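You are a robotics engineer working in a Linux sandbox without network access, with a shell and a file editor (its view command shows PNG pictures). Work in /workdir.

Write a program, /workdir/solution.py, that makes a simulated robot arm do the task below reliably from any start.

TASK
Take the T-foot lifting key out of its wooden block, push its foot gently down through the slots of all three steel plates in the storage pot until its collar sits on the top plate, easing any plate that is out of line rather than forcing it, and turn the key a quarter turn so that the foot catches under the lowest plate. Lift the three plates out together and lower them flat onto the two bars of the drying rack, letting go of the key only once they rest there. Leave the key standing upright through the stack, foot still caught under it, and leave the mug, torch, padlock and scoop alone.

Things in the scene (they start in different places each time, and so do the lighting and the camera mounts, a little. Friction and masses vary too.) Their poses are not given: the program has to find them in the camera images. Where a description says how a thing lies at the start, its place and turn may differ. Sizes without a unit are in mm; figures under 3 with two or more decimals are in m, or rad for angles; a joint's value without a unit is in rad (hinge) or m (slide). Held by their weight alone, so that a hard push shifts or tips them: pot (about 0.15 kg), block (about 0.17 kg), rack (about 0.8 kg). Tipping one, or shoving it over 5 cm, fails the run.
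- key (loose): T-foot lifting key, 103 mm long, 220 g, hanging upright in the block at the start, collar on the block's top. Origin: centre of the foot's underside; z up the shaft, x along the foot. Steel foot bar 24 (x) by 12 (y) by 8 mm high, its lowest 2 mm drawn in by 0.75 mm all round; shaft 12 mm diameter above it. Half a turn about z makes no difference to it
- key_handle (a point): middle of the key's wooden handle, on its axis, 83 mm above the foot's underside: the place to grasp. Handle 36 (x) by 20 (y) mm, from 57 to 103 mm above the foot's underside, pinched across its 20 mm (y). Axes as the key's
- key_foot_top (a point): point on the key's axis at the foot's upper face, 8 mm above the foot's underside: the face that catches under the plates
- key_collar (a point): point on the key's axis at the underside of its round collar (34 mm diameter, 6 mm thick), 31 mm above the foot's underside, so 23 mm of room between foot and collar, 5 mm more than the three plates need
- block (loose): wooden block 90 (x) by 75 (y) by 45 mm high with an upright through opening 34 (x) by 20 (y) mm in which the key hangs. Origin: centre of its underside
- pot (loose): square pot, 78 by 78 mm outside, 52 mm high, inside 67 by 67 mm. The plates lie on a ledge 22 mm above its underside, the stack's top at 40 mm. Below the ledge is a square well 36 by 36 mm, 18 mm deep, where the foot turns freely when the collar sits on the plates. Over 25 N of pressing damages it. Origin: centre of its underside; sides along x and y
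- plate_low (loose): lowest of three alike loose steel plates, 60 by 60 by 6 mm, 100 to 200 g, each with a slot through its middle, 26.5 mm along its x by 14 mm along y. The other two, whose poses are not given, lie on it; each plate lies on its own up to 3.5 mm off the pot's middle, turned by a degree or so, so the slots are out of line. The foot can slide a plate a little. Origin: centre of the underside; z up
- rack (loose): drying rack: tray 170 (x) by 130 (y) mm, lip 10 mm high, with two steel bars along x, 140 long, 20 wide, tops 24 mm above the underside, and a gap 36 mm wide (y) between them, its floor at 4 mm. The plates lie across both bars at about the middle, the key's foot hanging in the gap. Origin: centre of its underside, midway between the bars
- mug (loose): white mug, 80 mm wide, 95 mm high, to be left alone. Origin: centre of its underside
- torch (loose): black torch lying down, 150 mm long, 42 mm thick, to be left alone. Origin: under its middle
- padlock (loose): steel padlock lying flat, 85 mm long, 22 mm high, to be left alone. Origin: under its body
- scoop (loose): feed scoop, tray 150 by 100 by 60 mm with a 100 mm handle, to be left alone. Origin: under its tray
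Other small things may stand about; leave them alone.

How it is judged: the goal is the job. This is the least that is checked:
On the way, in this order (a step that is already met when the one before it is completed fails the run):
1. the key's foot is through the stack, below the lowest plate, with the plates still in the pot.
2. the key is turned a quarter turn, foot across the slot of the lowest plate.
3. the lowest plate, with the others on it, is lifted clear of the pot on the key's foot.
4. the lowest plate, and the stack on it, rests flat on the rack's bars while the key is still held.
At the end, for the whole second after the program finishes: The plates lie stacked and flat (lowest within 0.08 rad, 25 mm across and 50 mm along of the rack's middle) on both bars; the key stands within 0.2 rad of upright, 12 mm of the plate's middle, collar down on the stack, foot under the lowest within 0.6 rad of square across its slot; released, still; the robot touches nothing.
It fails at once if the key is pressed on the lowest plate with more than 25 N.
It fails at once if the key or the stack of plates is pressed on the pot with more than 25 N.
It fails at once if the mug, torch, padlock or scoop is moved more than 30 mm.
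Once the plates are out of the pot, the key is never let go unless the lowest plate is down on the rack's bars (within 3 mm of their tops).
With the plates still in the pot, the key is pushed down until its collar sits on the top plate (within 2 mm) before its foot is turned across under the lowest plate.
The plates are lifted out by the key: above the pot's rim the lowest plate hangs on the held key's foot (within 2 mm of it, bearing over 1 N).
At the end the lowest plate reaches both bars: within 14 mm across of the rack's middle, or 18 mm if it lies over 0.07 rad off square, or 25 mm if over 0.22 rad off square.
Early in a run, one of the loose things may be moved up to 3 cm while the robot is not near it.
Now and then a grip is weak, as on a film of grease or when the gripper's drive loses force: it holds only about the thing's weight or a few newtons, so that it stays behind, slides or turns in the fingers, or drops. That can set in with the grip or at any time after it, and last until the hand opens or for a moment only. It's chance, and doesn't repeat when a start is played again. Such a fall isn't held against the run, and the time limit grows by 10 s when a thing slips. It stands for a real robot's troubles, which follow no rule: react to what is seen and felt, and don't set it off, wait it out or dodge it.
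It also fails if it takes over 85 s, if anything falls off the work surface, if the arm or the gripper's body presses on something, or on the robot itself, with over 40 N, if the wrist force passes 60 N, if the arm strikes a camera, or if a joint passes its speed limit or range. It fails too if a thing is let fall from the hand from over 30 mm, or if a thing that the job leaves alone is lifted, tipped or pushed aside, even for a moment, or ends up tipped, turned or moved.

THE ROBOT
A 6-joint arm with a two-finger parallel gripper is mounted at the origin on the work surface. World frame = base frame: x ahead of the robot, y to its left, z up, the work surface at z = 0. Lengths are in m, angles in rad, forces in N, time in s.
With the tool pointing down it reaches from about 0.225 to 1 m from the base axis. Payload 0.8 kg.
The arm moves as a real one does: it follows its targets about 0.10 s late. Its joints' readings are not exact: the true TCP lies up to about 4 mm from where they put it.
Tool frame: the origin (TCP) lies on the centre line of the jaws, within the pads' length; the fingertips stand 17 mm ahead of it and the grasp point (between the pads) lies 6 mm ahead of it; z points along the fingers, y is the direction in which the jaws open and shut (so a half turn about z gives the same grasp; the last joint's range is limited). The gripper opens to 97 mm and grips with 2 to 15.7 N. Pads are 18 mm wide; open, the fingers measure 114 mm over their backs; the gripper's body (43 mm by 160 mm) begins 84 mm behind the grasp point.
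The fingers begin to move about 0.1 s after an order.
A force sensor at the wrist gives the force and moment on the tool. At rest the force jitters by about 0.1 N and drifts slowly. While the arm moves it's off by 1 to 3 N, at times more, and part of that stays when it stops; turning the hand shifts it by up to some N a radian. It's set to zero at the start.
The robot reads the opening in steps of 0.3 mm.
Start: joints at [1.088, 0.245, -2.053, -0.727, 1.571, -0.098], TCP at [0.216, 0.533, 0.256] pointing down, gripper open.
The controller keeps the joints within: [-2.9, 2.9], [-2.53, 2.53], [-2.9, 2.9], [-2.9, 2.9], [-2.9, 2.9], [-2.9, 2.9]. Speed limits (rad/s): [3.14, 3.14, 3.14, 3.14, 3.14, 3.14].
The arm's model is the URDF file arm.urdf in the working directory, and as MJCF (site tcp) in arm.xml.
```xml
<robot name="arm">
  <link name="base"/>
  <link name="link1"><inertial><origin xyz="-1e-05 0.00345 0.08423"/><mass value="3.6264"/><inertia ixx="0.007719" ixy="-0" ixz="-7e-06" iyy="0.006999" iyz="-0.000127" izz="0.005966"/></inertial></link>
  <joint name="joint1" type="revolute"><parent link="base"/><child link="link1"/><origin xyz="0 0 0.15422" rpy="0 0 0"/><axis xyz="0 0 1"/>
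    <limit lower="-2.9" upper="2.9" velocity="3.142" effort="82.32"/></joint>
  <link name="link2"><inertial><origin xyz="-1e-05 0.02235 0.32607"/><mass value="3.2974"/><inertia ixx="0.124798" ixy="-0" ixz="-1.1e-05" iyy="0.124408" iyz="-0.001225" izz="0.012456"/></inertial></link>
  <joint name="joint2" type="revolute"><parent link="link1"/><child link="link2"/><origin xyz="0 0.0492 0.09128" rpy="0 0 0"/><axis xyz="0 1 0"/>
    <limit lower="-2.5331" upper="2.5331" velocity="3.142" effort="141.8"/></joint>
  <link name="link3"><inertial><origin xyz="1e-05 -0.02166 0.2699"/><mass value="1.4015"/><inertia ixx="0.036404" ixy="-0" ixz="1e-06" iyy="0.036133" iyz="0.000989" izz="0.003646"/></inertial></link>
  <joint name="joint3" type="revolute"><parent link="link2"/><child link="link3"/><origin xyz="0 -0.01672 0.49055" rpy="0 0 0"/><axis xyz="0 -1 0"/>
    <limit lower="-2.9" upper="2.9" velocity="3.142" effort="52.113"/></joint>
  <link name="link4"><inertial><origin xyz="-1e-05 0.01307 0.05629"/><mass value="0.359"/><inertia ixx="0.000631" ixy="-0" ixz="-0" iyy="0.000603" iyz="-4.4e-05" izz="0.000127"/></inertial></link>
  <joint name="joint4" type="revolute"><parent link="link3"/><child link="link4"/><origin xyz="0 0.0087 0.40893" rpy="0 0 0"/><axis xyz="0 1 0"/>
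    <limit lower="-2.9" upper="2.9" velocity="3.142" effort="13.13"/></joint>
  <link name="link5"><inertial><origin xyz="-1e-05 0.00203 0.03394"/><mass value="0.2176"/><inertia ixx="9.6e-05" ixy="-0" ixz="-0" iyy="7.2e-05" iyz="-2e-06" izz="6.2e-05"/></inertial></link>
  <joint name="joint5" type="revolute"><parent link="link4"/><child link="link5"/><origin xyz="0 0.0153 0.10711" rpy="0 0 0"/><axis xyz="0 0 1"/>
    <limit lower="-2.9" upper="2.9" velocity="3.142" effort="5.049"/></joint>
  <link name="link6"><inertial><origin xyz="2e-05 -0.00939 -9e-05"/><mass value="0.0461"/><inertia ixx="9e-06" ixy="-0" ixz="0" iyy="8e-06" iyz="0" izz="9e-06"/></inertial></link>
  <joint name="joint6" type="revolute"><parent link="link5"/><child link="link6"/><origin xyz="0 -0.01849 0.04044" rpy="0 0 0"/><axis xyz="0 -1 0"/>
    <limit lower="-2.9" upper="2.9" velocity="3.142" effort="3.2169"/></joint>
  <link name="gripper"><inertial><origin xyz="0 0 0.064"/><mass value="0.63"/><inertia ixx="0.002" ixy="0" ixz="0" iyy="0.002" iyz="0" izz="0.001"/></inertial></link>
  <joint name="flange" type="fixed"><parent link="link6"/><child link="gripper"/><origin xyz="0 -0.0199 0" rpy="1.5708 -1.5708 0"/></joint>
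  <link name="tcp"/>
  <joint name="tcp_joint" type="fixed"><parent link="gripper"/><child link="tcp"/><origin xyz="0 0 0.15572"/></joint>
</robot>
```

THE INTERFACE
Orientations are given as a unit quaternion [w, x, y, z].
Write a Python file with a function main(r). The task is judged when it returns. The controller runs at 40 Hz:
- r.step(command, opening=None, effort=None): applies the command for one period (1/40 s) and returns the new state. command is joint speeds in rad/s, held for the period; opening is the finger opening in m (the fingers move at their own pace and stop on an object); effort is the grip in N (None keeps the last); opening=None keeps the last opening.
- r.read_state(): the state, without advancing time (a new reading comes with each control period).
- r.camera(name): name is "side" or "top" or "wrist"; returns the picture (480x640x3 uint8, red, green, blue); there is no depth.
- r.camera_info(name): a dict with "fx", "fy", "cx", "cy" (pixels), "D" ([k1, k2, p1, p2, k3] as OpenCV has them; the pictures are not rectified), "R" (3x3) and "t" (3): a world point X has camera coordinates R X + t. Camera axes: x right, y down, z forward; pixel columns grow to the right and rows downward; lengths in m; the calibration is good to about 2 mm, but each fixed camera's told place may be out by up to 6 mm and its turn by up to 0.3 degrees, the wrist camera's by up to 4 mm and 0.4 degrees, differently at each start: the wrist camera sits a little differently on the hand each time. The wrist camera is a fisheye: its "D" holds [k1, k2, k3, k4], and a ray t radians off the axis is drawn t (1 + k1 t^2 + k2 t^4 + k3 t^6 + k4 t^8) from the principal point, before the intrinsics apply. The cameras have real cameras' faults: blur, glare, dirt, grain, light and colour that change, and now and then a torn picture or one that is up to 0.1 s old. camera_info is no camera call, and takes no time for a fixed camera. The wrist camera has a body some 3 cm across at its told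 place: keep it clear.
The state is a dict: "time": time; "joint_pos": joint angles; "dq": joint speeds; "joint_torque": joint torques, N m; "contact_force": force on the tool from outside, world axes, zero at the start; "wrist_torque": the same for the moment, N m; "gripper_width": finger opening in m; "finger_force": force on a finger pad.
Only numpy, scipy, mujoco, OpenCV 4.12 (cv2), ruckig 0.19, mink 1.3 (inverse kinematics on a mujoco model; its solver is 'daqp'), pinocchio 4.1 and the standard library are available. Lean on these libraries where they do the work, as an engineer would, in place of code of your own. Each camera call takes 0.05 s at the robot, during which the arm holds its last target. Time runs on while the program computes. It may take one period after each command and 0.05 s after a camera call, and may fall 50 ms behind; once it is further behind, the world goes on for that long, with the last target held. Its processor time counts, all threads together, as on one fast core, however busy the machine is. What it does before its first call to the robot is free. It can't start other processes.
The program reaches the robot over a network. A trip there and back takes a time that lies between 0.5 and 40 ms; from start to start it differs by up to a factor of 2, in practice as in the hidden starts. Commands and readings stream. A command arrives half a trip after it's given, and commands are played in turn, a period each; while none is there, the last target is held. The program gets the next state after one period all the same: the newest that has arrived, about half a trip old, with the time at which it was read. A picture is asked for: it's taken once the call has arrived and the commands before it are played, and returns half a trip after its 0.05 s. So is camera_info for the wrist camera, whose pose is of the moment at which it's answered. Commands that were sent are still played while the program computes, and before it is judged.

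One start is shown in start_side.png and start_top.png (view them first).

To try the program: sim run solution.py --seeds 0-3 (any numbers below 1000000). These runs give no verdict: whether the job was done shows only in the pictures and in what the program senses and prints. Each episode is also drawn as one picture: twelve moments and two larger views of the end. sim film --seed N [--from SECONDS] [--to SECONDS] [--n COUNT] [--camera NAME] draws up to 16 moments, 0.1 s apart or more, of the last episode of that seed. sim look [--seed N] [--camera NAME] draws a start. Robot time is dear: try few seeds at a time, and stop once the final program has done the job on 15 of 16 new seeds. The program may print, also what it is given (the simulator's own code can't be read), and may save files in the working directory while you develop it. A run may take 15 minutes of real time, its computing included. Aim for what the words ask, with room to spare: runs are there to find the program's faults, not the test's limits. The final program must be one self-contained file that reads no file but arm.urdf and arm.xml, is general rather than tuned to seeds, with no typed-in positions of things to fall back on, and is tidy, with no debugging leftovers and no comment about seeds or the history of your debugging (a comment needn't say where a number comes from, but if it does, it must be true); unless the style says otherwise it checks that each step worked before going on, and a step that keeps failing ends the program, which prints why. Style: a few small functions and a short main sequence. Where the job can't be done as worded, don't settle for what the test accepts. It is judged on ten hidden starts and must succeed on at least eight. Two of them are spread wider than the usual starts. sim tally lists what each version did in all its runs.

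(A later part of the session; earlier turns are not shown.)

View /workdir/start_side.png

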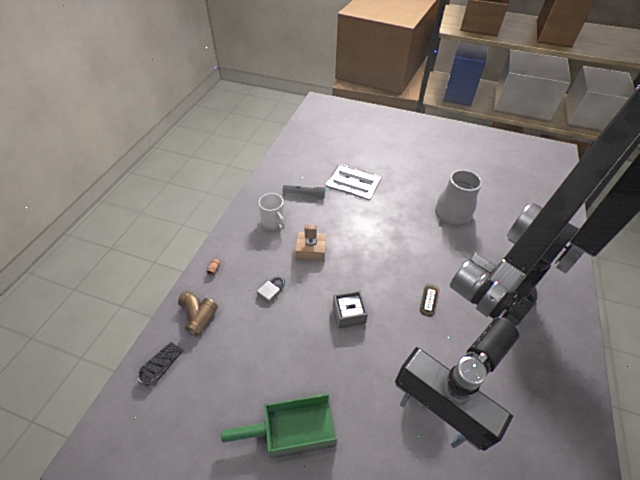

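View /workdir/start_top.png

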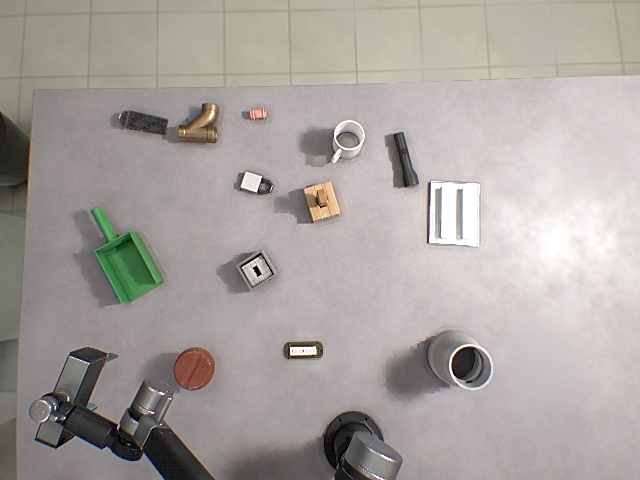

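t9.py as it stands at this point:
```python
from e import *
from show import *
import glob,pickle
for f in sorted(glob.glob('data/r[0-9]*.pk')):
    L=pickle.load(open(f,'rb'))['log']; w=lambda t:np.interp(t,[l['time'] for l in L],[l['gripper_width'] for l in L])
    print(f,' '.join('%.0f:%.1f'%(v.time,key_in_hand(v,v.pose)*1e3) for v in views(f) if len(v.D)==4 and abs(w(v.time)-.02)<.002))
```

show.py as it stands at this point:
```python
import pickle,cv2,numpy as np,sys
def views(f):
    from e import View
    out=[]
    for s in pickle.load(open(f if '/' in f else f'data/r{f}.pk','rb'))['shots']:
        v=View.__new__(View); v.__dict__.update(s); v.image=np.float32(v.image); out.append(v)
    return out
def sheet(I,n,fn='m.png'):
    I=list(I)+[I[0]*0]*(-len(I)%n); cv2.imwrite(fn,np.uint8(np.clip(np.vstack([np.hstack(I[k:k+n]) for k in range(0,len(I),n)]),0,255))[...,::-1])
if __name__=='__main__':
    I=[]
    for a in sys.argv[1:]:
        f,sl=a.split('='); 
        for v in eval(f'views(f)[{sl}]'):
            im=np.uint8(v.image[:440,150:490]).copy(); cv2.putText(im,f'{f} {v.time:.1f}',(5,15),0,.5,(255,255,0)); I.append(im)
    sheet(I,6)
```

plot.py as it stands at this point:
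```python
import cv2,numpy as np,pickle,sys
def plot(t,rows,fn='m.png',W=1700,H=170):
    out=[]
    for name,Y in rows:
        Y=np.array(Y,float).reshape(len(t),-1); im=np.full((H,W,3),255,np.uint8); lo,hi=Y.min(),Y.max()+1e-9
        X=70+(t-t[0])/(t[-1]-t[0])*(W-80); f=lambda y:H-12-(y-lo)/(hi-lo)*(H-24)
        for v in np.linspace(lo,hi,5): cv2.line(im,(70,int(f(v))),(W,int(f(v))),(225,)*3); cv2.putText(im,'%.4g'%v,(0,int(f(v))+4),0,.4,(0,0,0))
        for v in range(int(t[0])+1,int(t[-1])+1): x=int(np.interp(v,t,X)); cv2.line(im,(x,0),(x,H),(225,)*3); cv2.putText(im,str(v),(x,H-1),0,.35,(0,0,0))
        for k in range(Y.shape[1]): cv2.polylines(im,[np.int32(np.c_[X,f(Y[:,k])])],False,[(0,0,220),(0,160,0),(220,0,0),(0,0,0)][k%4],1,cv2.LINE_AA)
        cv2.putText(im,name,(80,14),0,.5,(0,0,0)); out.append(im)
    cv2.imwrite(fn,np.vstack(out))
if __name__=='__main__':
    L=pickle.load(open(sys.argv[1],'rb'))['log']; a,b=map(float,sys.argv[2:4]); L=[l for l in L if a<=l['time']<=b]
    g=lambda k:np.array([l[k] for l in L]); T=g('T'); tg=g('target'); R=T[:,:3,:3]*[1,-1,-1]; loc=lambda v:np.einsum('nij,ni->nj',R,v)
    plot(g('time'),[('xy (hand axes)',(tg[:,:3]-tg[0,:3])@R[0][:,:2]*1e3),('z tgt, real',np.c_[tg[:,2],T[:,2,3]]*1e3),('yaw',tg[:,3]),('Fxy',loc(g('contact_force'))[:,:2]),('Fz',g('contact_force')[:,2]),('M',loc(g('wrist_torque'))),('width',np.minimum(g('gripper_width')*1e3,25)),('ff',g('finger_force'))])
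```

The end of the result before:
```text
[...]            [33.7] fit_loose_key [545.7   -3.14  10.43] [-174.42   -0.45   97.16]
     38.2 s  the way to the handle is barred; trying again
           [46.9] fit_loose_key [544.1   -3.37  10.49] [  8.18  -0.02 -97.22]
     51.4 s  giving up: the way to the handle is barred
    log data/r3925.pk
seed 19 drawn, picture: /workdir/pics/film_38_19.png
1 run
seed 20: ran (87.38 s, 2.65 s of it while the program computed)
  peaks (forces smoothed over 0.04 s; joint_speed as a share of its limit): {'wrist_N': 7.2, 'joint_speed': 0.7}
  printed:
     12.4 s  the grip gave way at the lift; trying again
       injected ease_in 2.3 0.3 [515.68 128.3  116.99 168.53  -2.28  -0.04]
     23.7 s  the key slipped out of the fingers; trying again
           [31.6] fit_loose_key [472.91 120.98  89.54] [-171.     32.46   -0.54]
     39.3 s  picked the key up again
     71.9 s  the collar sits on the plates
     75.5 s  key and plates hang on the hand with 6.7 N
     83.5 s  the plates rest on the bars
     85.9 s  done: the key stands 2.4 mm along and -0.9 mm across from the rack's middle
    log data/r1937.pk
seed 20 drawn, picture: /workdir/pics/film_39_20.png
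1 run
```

```bash
cd /workdir; for f in 8318 4743 3925 1937; do cp data/r$f.pk data/rd$f.pk; done; python3 t9.py | grep -e 8318 -e 4743 -e 1937 -e 3925 -e 2384; python3 -c "
from show import *
from e import *
import pickle
def at(f,t): return min(views(f),key=lambda v:abs(v.time-t)).image
f=lambda n:cv2.resize(cv2.imread(n)[-450:,:600,::-1],(640,480))
sheet([at('8318',39),at('8318',40.7),at('8318',47.7),at('4743',46),at('4743',47.5),f('pics/film_37_18.png'),at('3925',19.4),at('3925',20.8),f('pics/film_38_19.png')],3)
for n,a,b in(('8318',47,47.8),('4743',52.5,53.3),('3925',24.3,25.2),('4743',10.5,12.2),('1937',10.8,12.5),('4743',32,35)):
    L=[l for l in pickle.load(open(f'data/r{n}.pk','rb'))['log'] if a<l['time']<b]; print(n)
    for k in(lambda l:l['pose'][2]*1e3,lambda l:l['contact_force'][2],lambda l:l['gripper_width']*1e3,lambda l:l['finger_force']): print('  ',np.round([k(l) for l in L[::max(1,len(L)//20)]],1))
"
```

View /workdir/m.png

```text
data/r1937.pk 11:-1.5 12:-15.2 15:0.2 16:0.2 19:1.2 38:-4.2 43:-2.3 48:-3.3 58:-2.0 59:-1.8 62:-0.8 72:-0.5 74:-0.2 76:-3.5 79:-4.2 83:-4.8
data/r2384.pk 11:-1.8 12:-2.0 49:-2.5 51:-2.5 54:-2.3 66:-2.5
data/r3925.pk 11:-1.2 12:-1.2
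data/r4743.pk 11:0.0 12:-4.5 16:-1.0 17:-0.5 20:0.0 32:-0.5 35:27.8 37:27.8 38:27.8
data/r8318.pk 11:-0.8 12:-0.8 15:-1.5 28:-1.2 30:2.0 31:1.8
8318
   [64.5 64.5 64.7 64.9 64.9 64.9 64.9 64.9 64.9 64.9 64.9 64.9 64.9 64.9 64.9 64.9 64.9 64.9 64.9 64.9 64.9 64.9 64.8 64.8 64.6]
   [1.2 2.8 4.6 4.3 4.7 4.7 4.8 4.9 4.7 4.9 4.8 4.7 4.8 4.8 4.9 4.9 4.8 4.8 4.8 4.8 5.2 5.4 5.5 5.7 1.9]
   [42.9 39.5 38.3 37.6 37.6 37.6 37.6 37.6 37.6 37.6 37.6 37.6 37.6 37.6 37.6 37.6 37.6 37.6 37.6 37.6 37.6 37.6 37.6 37.6 38.6]
   [ 0.2 10.5 13.4 13.2 13.4 13.3 13.4 13.3 13.3 13.3 13.3 13.3 13.3 13.3 13.3 13.3 13.3 13.3 13.3 13.3 13.5 13.5 13.5 13.6  0.2]
4743
   [55.8 55.2 54.7 54.1 53.6 53.  52.5 51.9 51.4 50.8 50.3 49.7 49.2 48.6 48.1 47.5 47.  46.4 45.9 45.3 44.8 44.2 43.7 43.1 42.6 42.  41.5 41.  40.8 40.7 40.5 40.5]
   [ 0.3  0.1  0.1  0.2  0.4  0.4  0.3  0.3  0.4  0.3  0.3  0.3  0.5  0.5  0.4  0.2  0.4  0.1  0.1 -0.   0.   0.2  0.3  0.2  0.3  0.5  0.4  2.8  5.   6.5  8.   7.3]
   [51.9 51.9 51.9 51.9 51.9 51.9 51.9 51.9 51.9 51.9 51.9 51.9 51.9 51.9 51.9 51.9 51.9 51.9 51.9 51.9 51.9 51.9 51.9 51.9 51.9 51.9 51.9 51.9 51.9 51.9 51.9 51.9]
   [0.  0.  0.  0.  0.  0.  0.  0.  0.  0.  0.  0.  0.  0.  0.  0.  0.  0.  0.  0.  0.  0.  0.  0.  0.  0.  0.  1.4 2.2 3.1 3.8 3.5]
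3925
   [75.6 75.7 75.8 75.8 75.8 75.9 75.9 75.9 75.9 75.9 75.9 75.9 75.6 75.  74.2 73.3 72.4 71.6 70.9 70.3 69.6 69.  68.4 67.8 67.2 66.6 66.1 65.6 65.2 64.9 64.7 64.6 64.7
 64.7 64.7 64.8]
   [ 0.5  0.3  0.4  0.4  0.4  0.5  0.4  0.3  0.4  0.4  0.4  0.6  0.6  0.5  0.2  0.2 -0.   0.4  0.4  0.7  0.6  0.5  0.6  0.5  0.7  0.9  0.6  2.4  3.7  4.9  6.1  6.   6.
  5.8  5.6  3.7]
   [51.9 51.9 51.9 51.9 51.9 51.9 51.9 51.9 51.9 51.9 51.9 51.9 51.9 51.9 51.9 51.9 51.9 51.9 51.9 51.9 51.9 51.9 51.9 51.9 51.9 51.9 51.9 51.9 51.9 51.9 51.9 51.9 51.9
 51.9 51.9 51.9]
   [0.  0.  0.  0.  0.  0.  0.  0.  0.  0.  0.  0.  0.  0.  0.  0.  0.  0.  0.  0.  0.  0.  0.  0.  0.  0.  0.  0.8 1.2 1.5 2.1 2.2 2.1 2.1 2.2 1.8]
4743
   [ 98.3  98.3  98.3  98.3  98.3  98.2  98.3  98.3  98.3  98.   98.   98.1  99.2 100.8 102.5 104.4 106.4 108.3 110.  111.1 111.7 111.8 111.8 111.8 111.8 111.8 111.8 111.8]
   [ 0.  -0.  -0.1  0.   0.   0.  -0.   0.   0.7  1.2  0.1 -2.  -1.5 -1.6 -2.1 -2.1 -1.9 -2.2 -1.7 -1.7 -1.9 -2.  -2.3 -2.2 -2.3 -2.3 -2.3 -2.2]
   [19.9 19.9 19.9 19.9 19.9 19.9 19.9 19.9 19.9 19.9 19.9 19.9 19.9 19.9 19.9 19.9 19.9 19.9 19.9 19.9 19.9 19.9 19.9 19.9 19.9 19.9 19.9 19.9]
   [15.7 15.7 15.7 15.7 15.7 15.7 15.7 15.7 15.7 15.7 15.7 15.7 15.7 15.7 15.7 15.7 15.7 15.7 15.7 15.7 15.7 15.7 15.7 15.7 15.7 15.7 15.7 15.7]
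1937
   [ 97.9  97.9  97.9  97.9  97.9  97.9  97.9  97.9  97.6  97.6  98.4  99.8 101.5 103.2 105.  106.7 108.3 109.8 111.  111.7 112.  112.  112.  112.  112.  112.  112.  112. ]
   [ 0.4  0.2  0.3 -0.2  0.  -0.1  0.   0.6  1.  -1.1 -0.9 -0.7 -0.6 -0.8 -0.9 -0.8 -0.9 -0.9 -0.7 -0.8 -0.8 -0.6 -0.5 -0.4 -0.4 -0.3 -0.2 -0.2]
   [19.9 19.9 19.9 19.9 19.9 19.9 19.9 19.9 19.9 19.9 19.9 19.9 19.9 19.9 19.9 19.9 19.9 19.9 19.9 19.9 19.9 19.9 19.9 19.9 19.9 19.9 19.9 19.9]
   [15.7 15.7 15.7  9.1  8.3  8.2  8.2  8.2  8.2  8.2  8.2  8.2  8.2  8.2  8.2  8.2  8.2  8.2  8.2  8.2  8.2  8.2  8.2  8.2  8.2  8.2  8.2  8.2]
4743
   [92.2 92.2 92.2 92.2 92.2 92.2 92.2 92.2 92.2 92.2 92.2 92.2 92.2 92.2 92.2 92.2 92.2 92.2 92.2 92.2 92.2 91.2]
   [0.9 1.4 3.3 4.  4.1 3.8 4.  4.5 4.1 5.  4.9 4.2 3.9 4.8 4.9 4.6 4.7 4.9 4.9 4.9 8.8 0.6]
   [19.9 19.9 19.9 19.9 19.9 19.9 19.9 19.9 19.9 19.9 19.9 19.9 19.9 19.9 19.9 19.9 19.9 19.9 19.9 19.9 19.9 23. ]
   [15.7 15.7 15.7 15.7 15.7 15.7 15.7 15.7 15.7 15.7 15.7 15.7 15.7 15.7 15.7 15.7 15.7 15.7 15.7 15.7 15.7  0. ]
```

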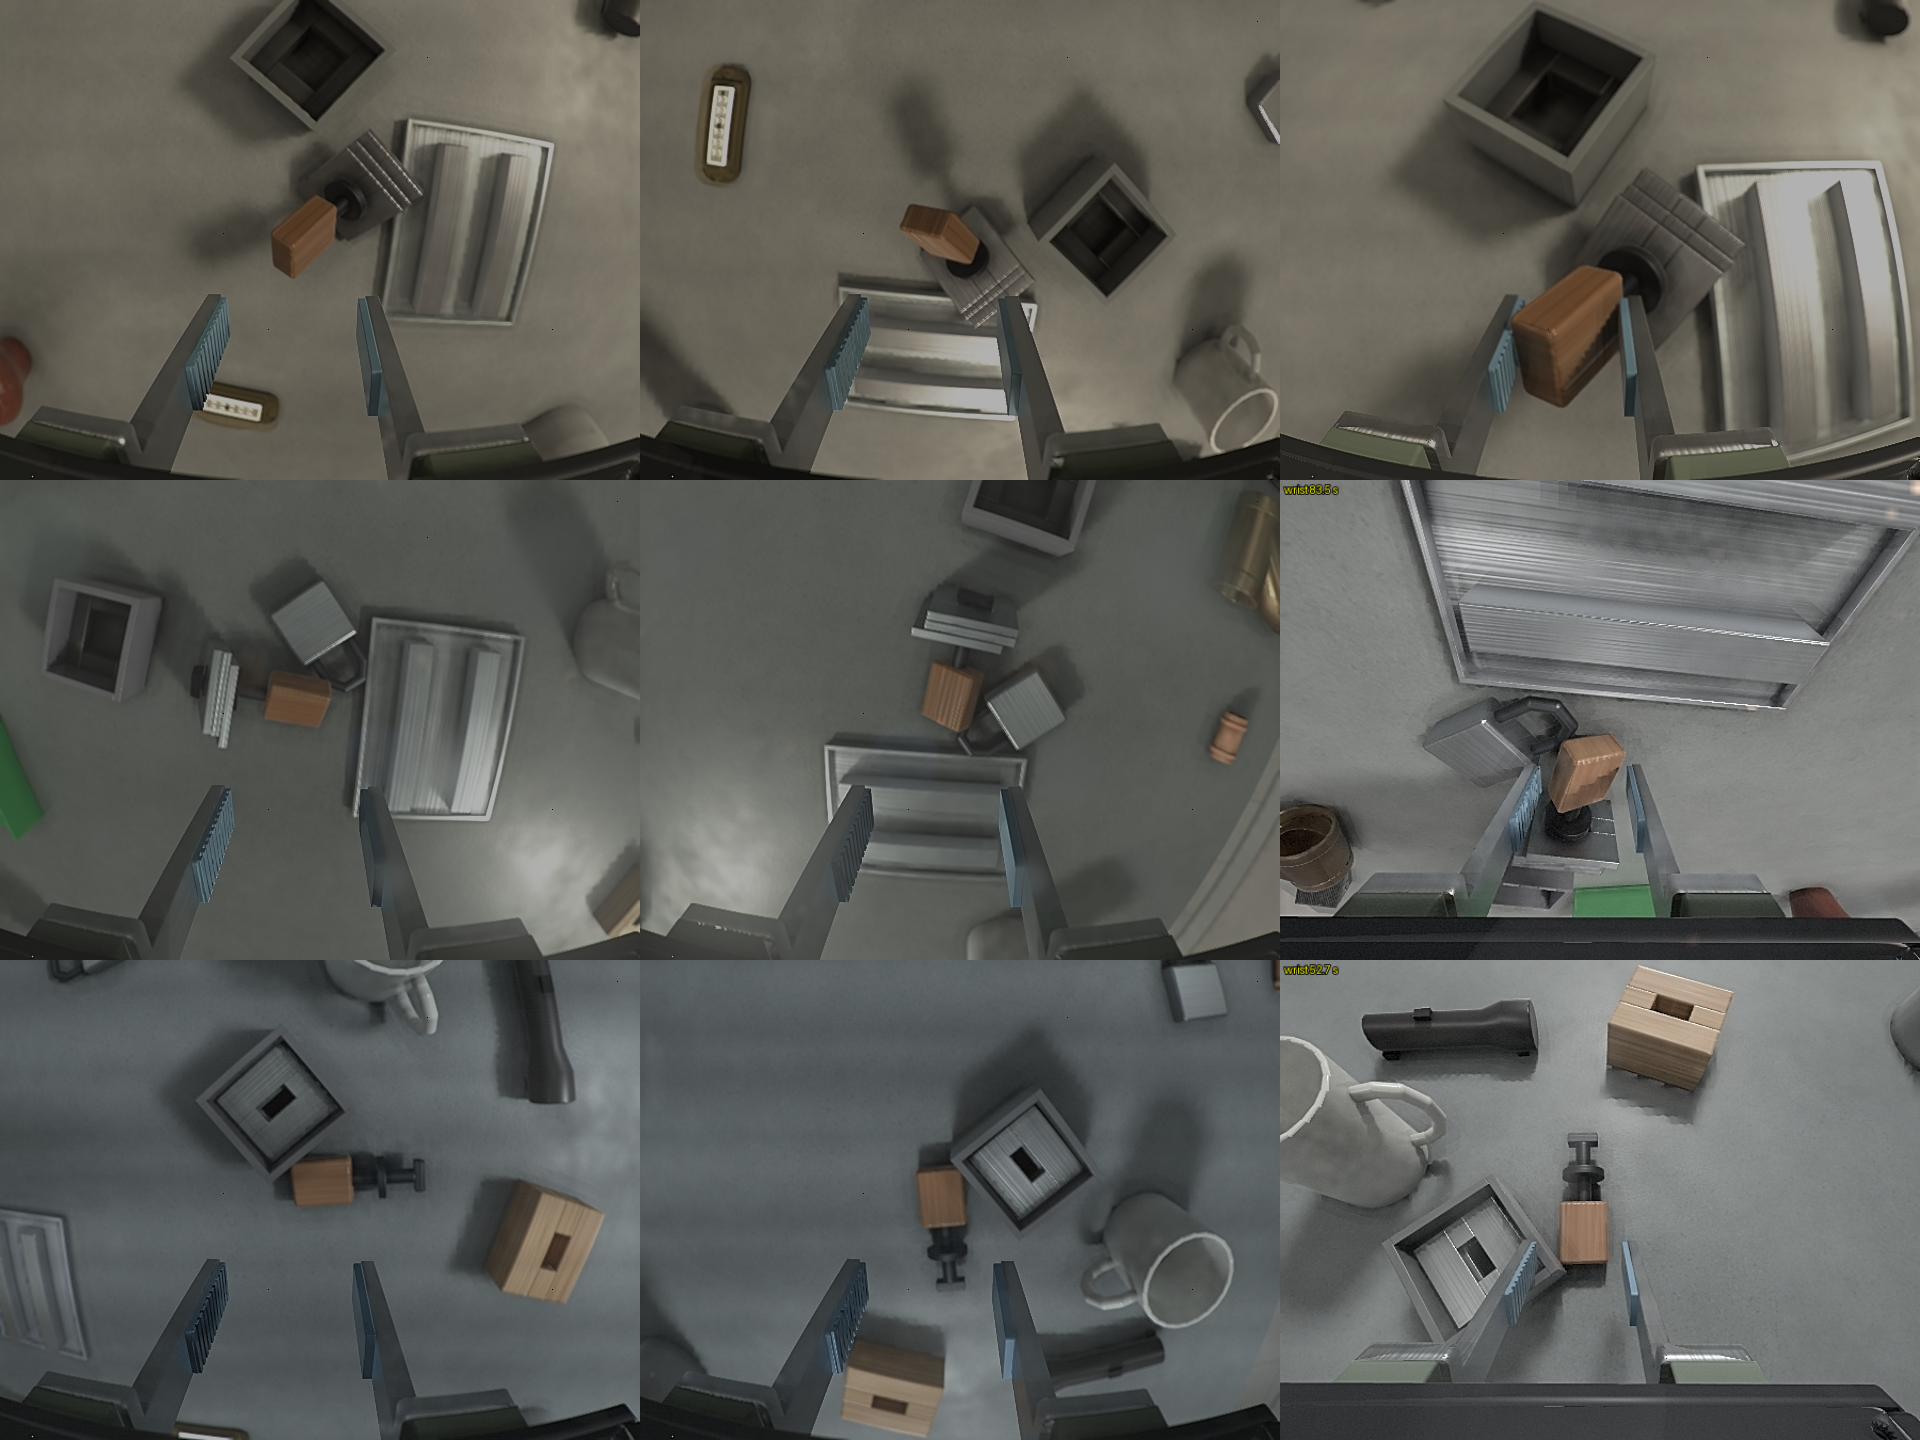

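```bash
cd /workdir; python3 -c "
from show import *
from e import *
def at(f,t): return min(views(f),key=lambda v:abs(v.time-t))
V=[at('4743',32),at('4743',35),at('8318',28),at('8318',30),at('1937',58),at('1937',74),at('1937',76),at('1937',83)]
c=lambda i:cv2.resize(i[230:420,255:335],None,fx=3,fy=3)
sheet([c(v.image*1.4) for v in V]+[c(np.dstack([materials(v)[0]]*3)*255) for v in V],8,'m2.png')"; python3 plot.py data/r1937.pk 62 84
```

View /workdir/m2.png

View /workdir/m.png

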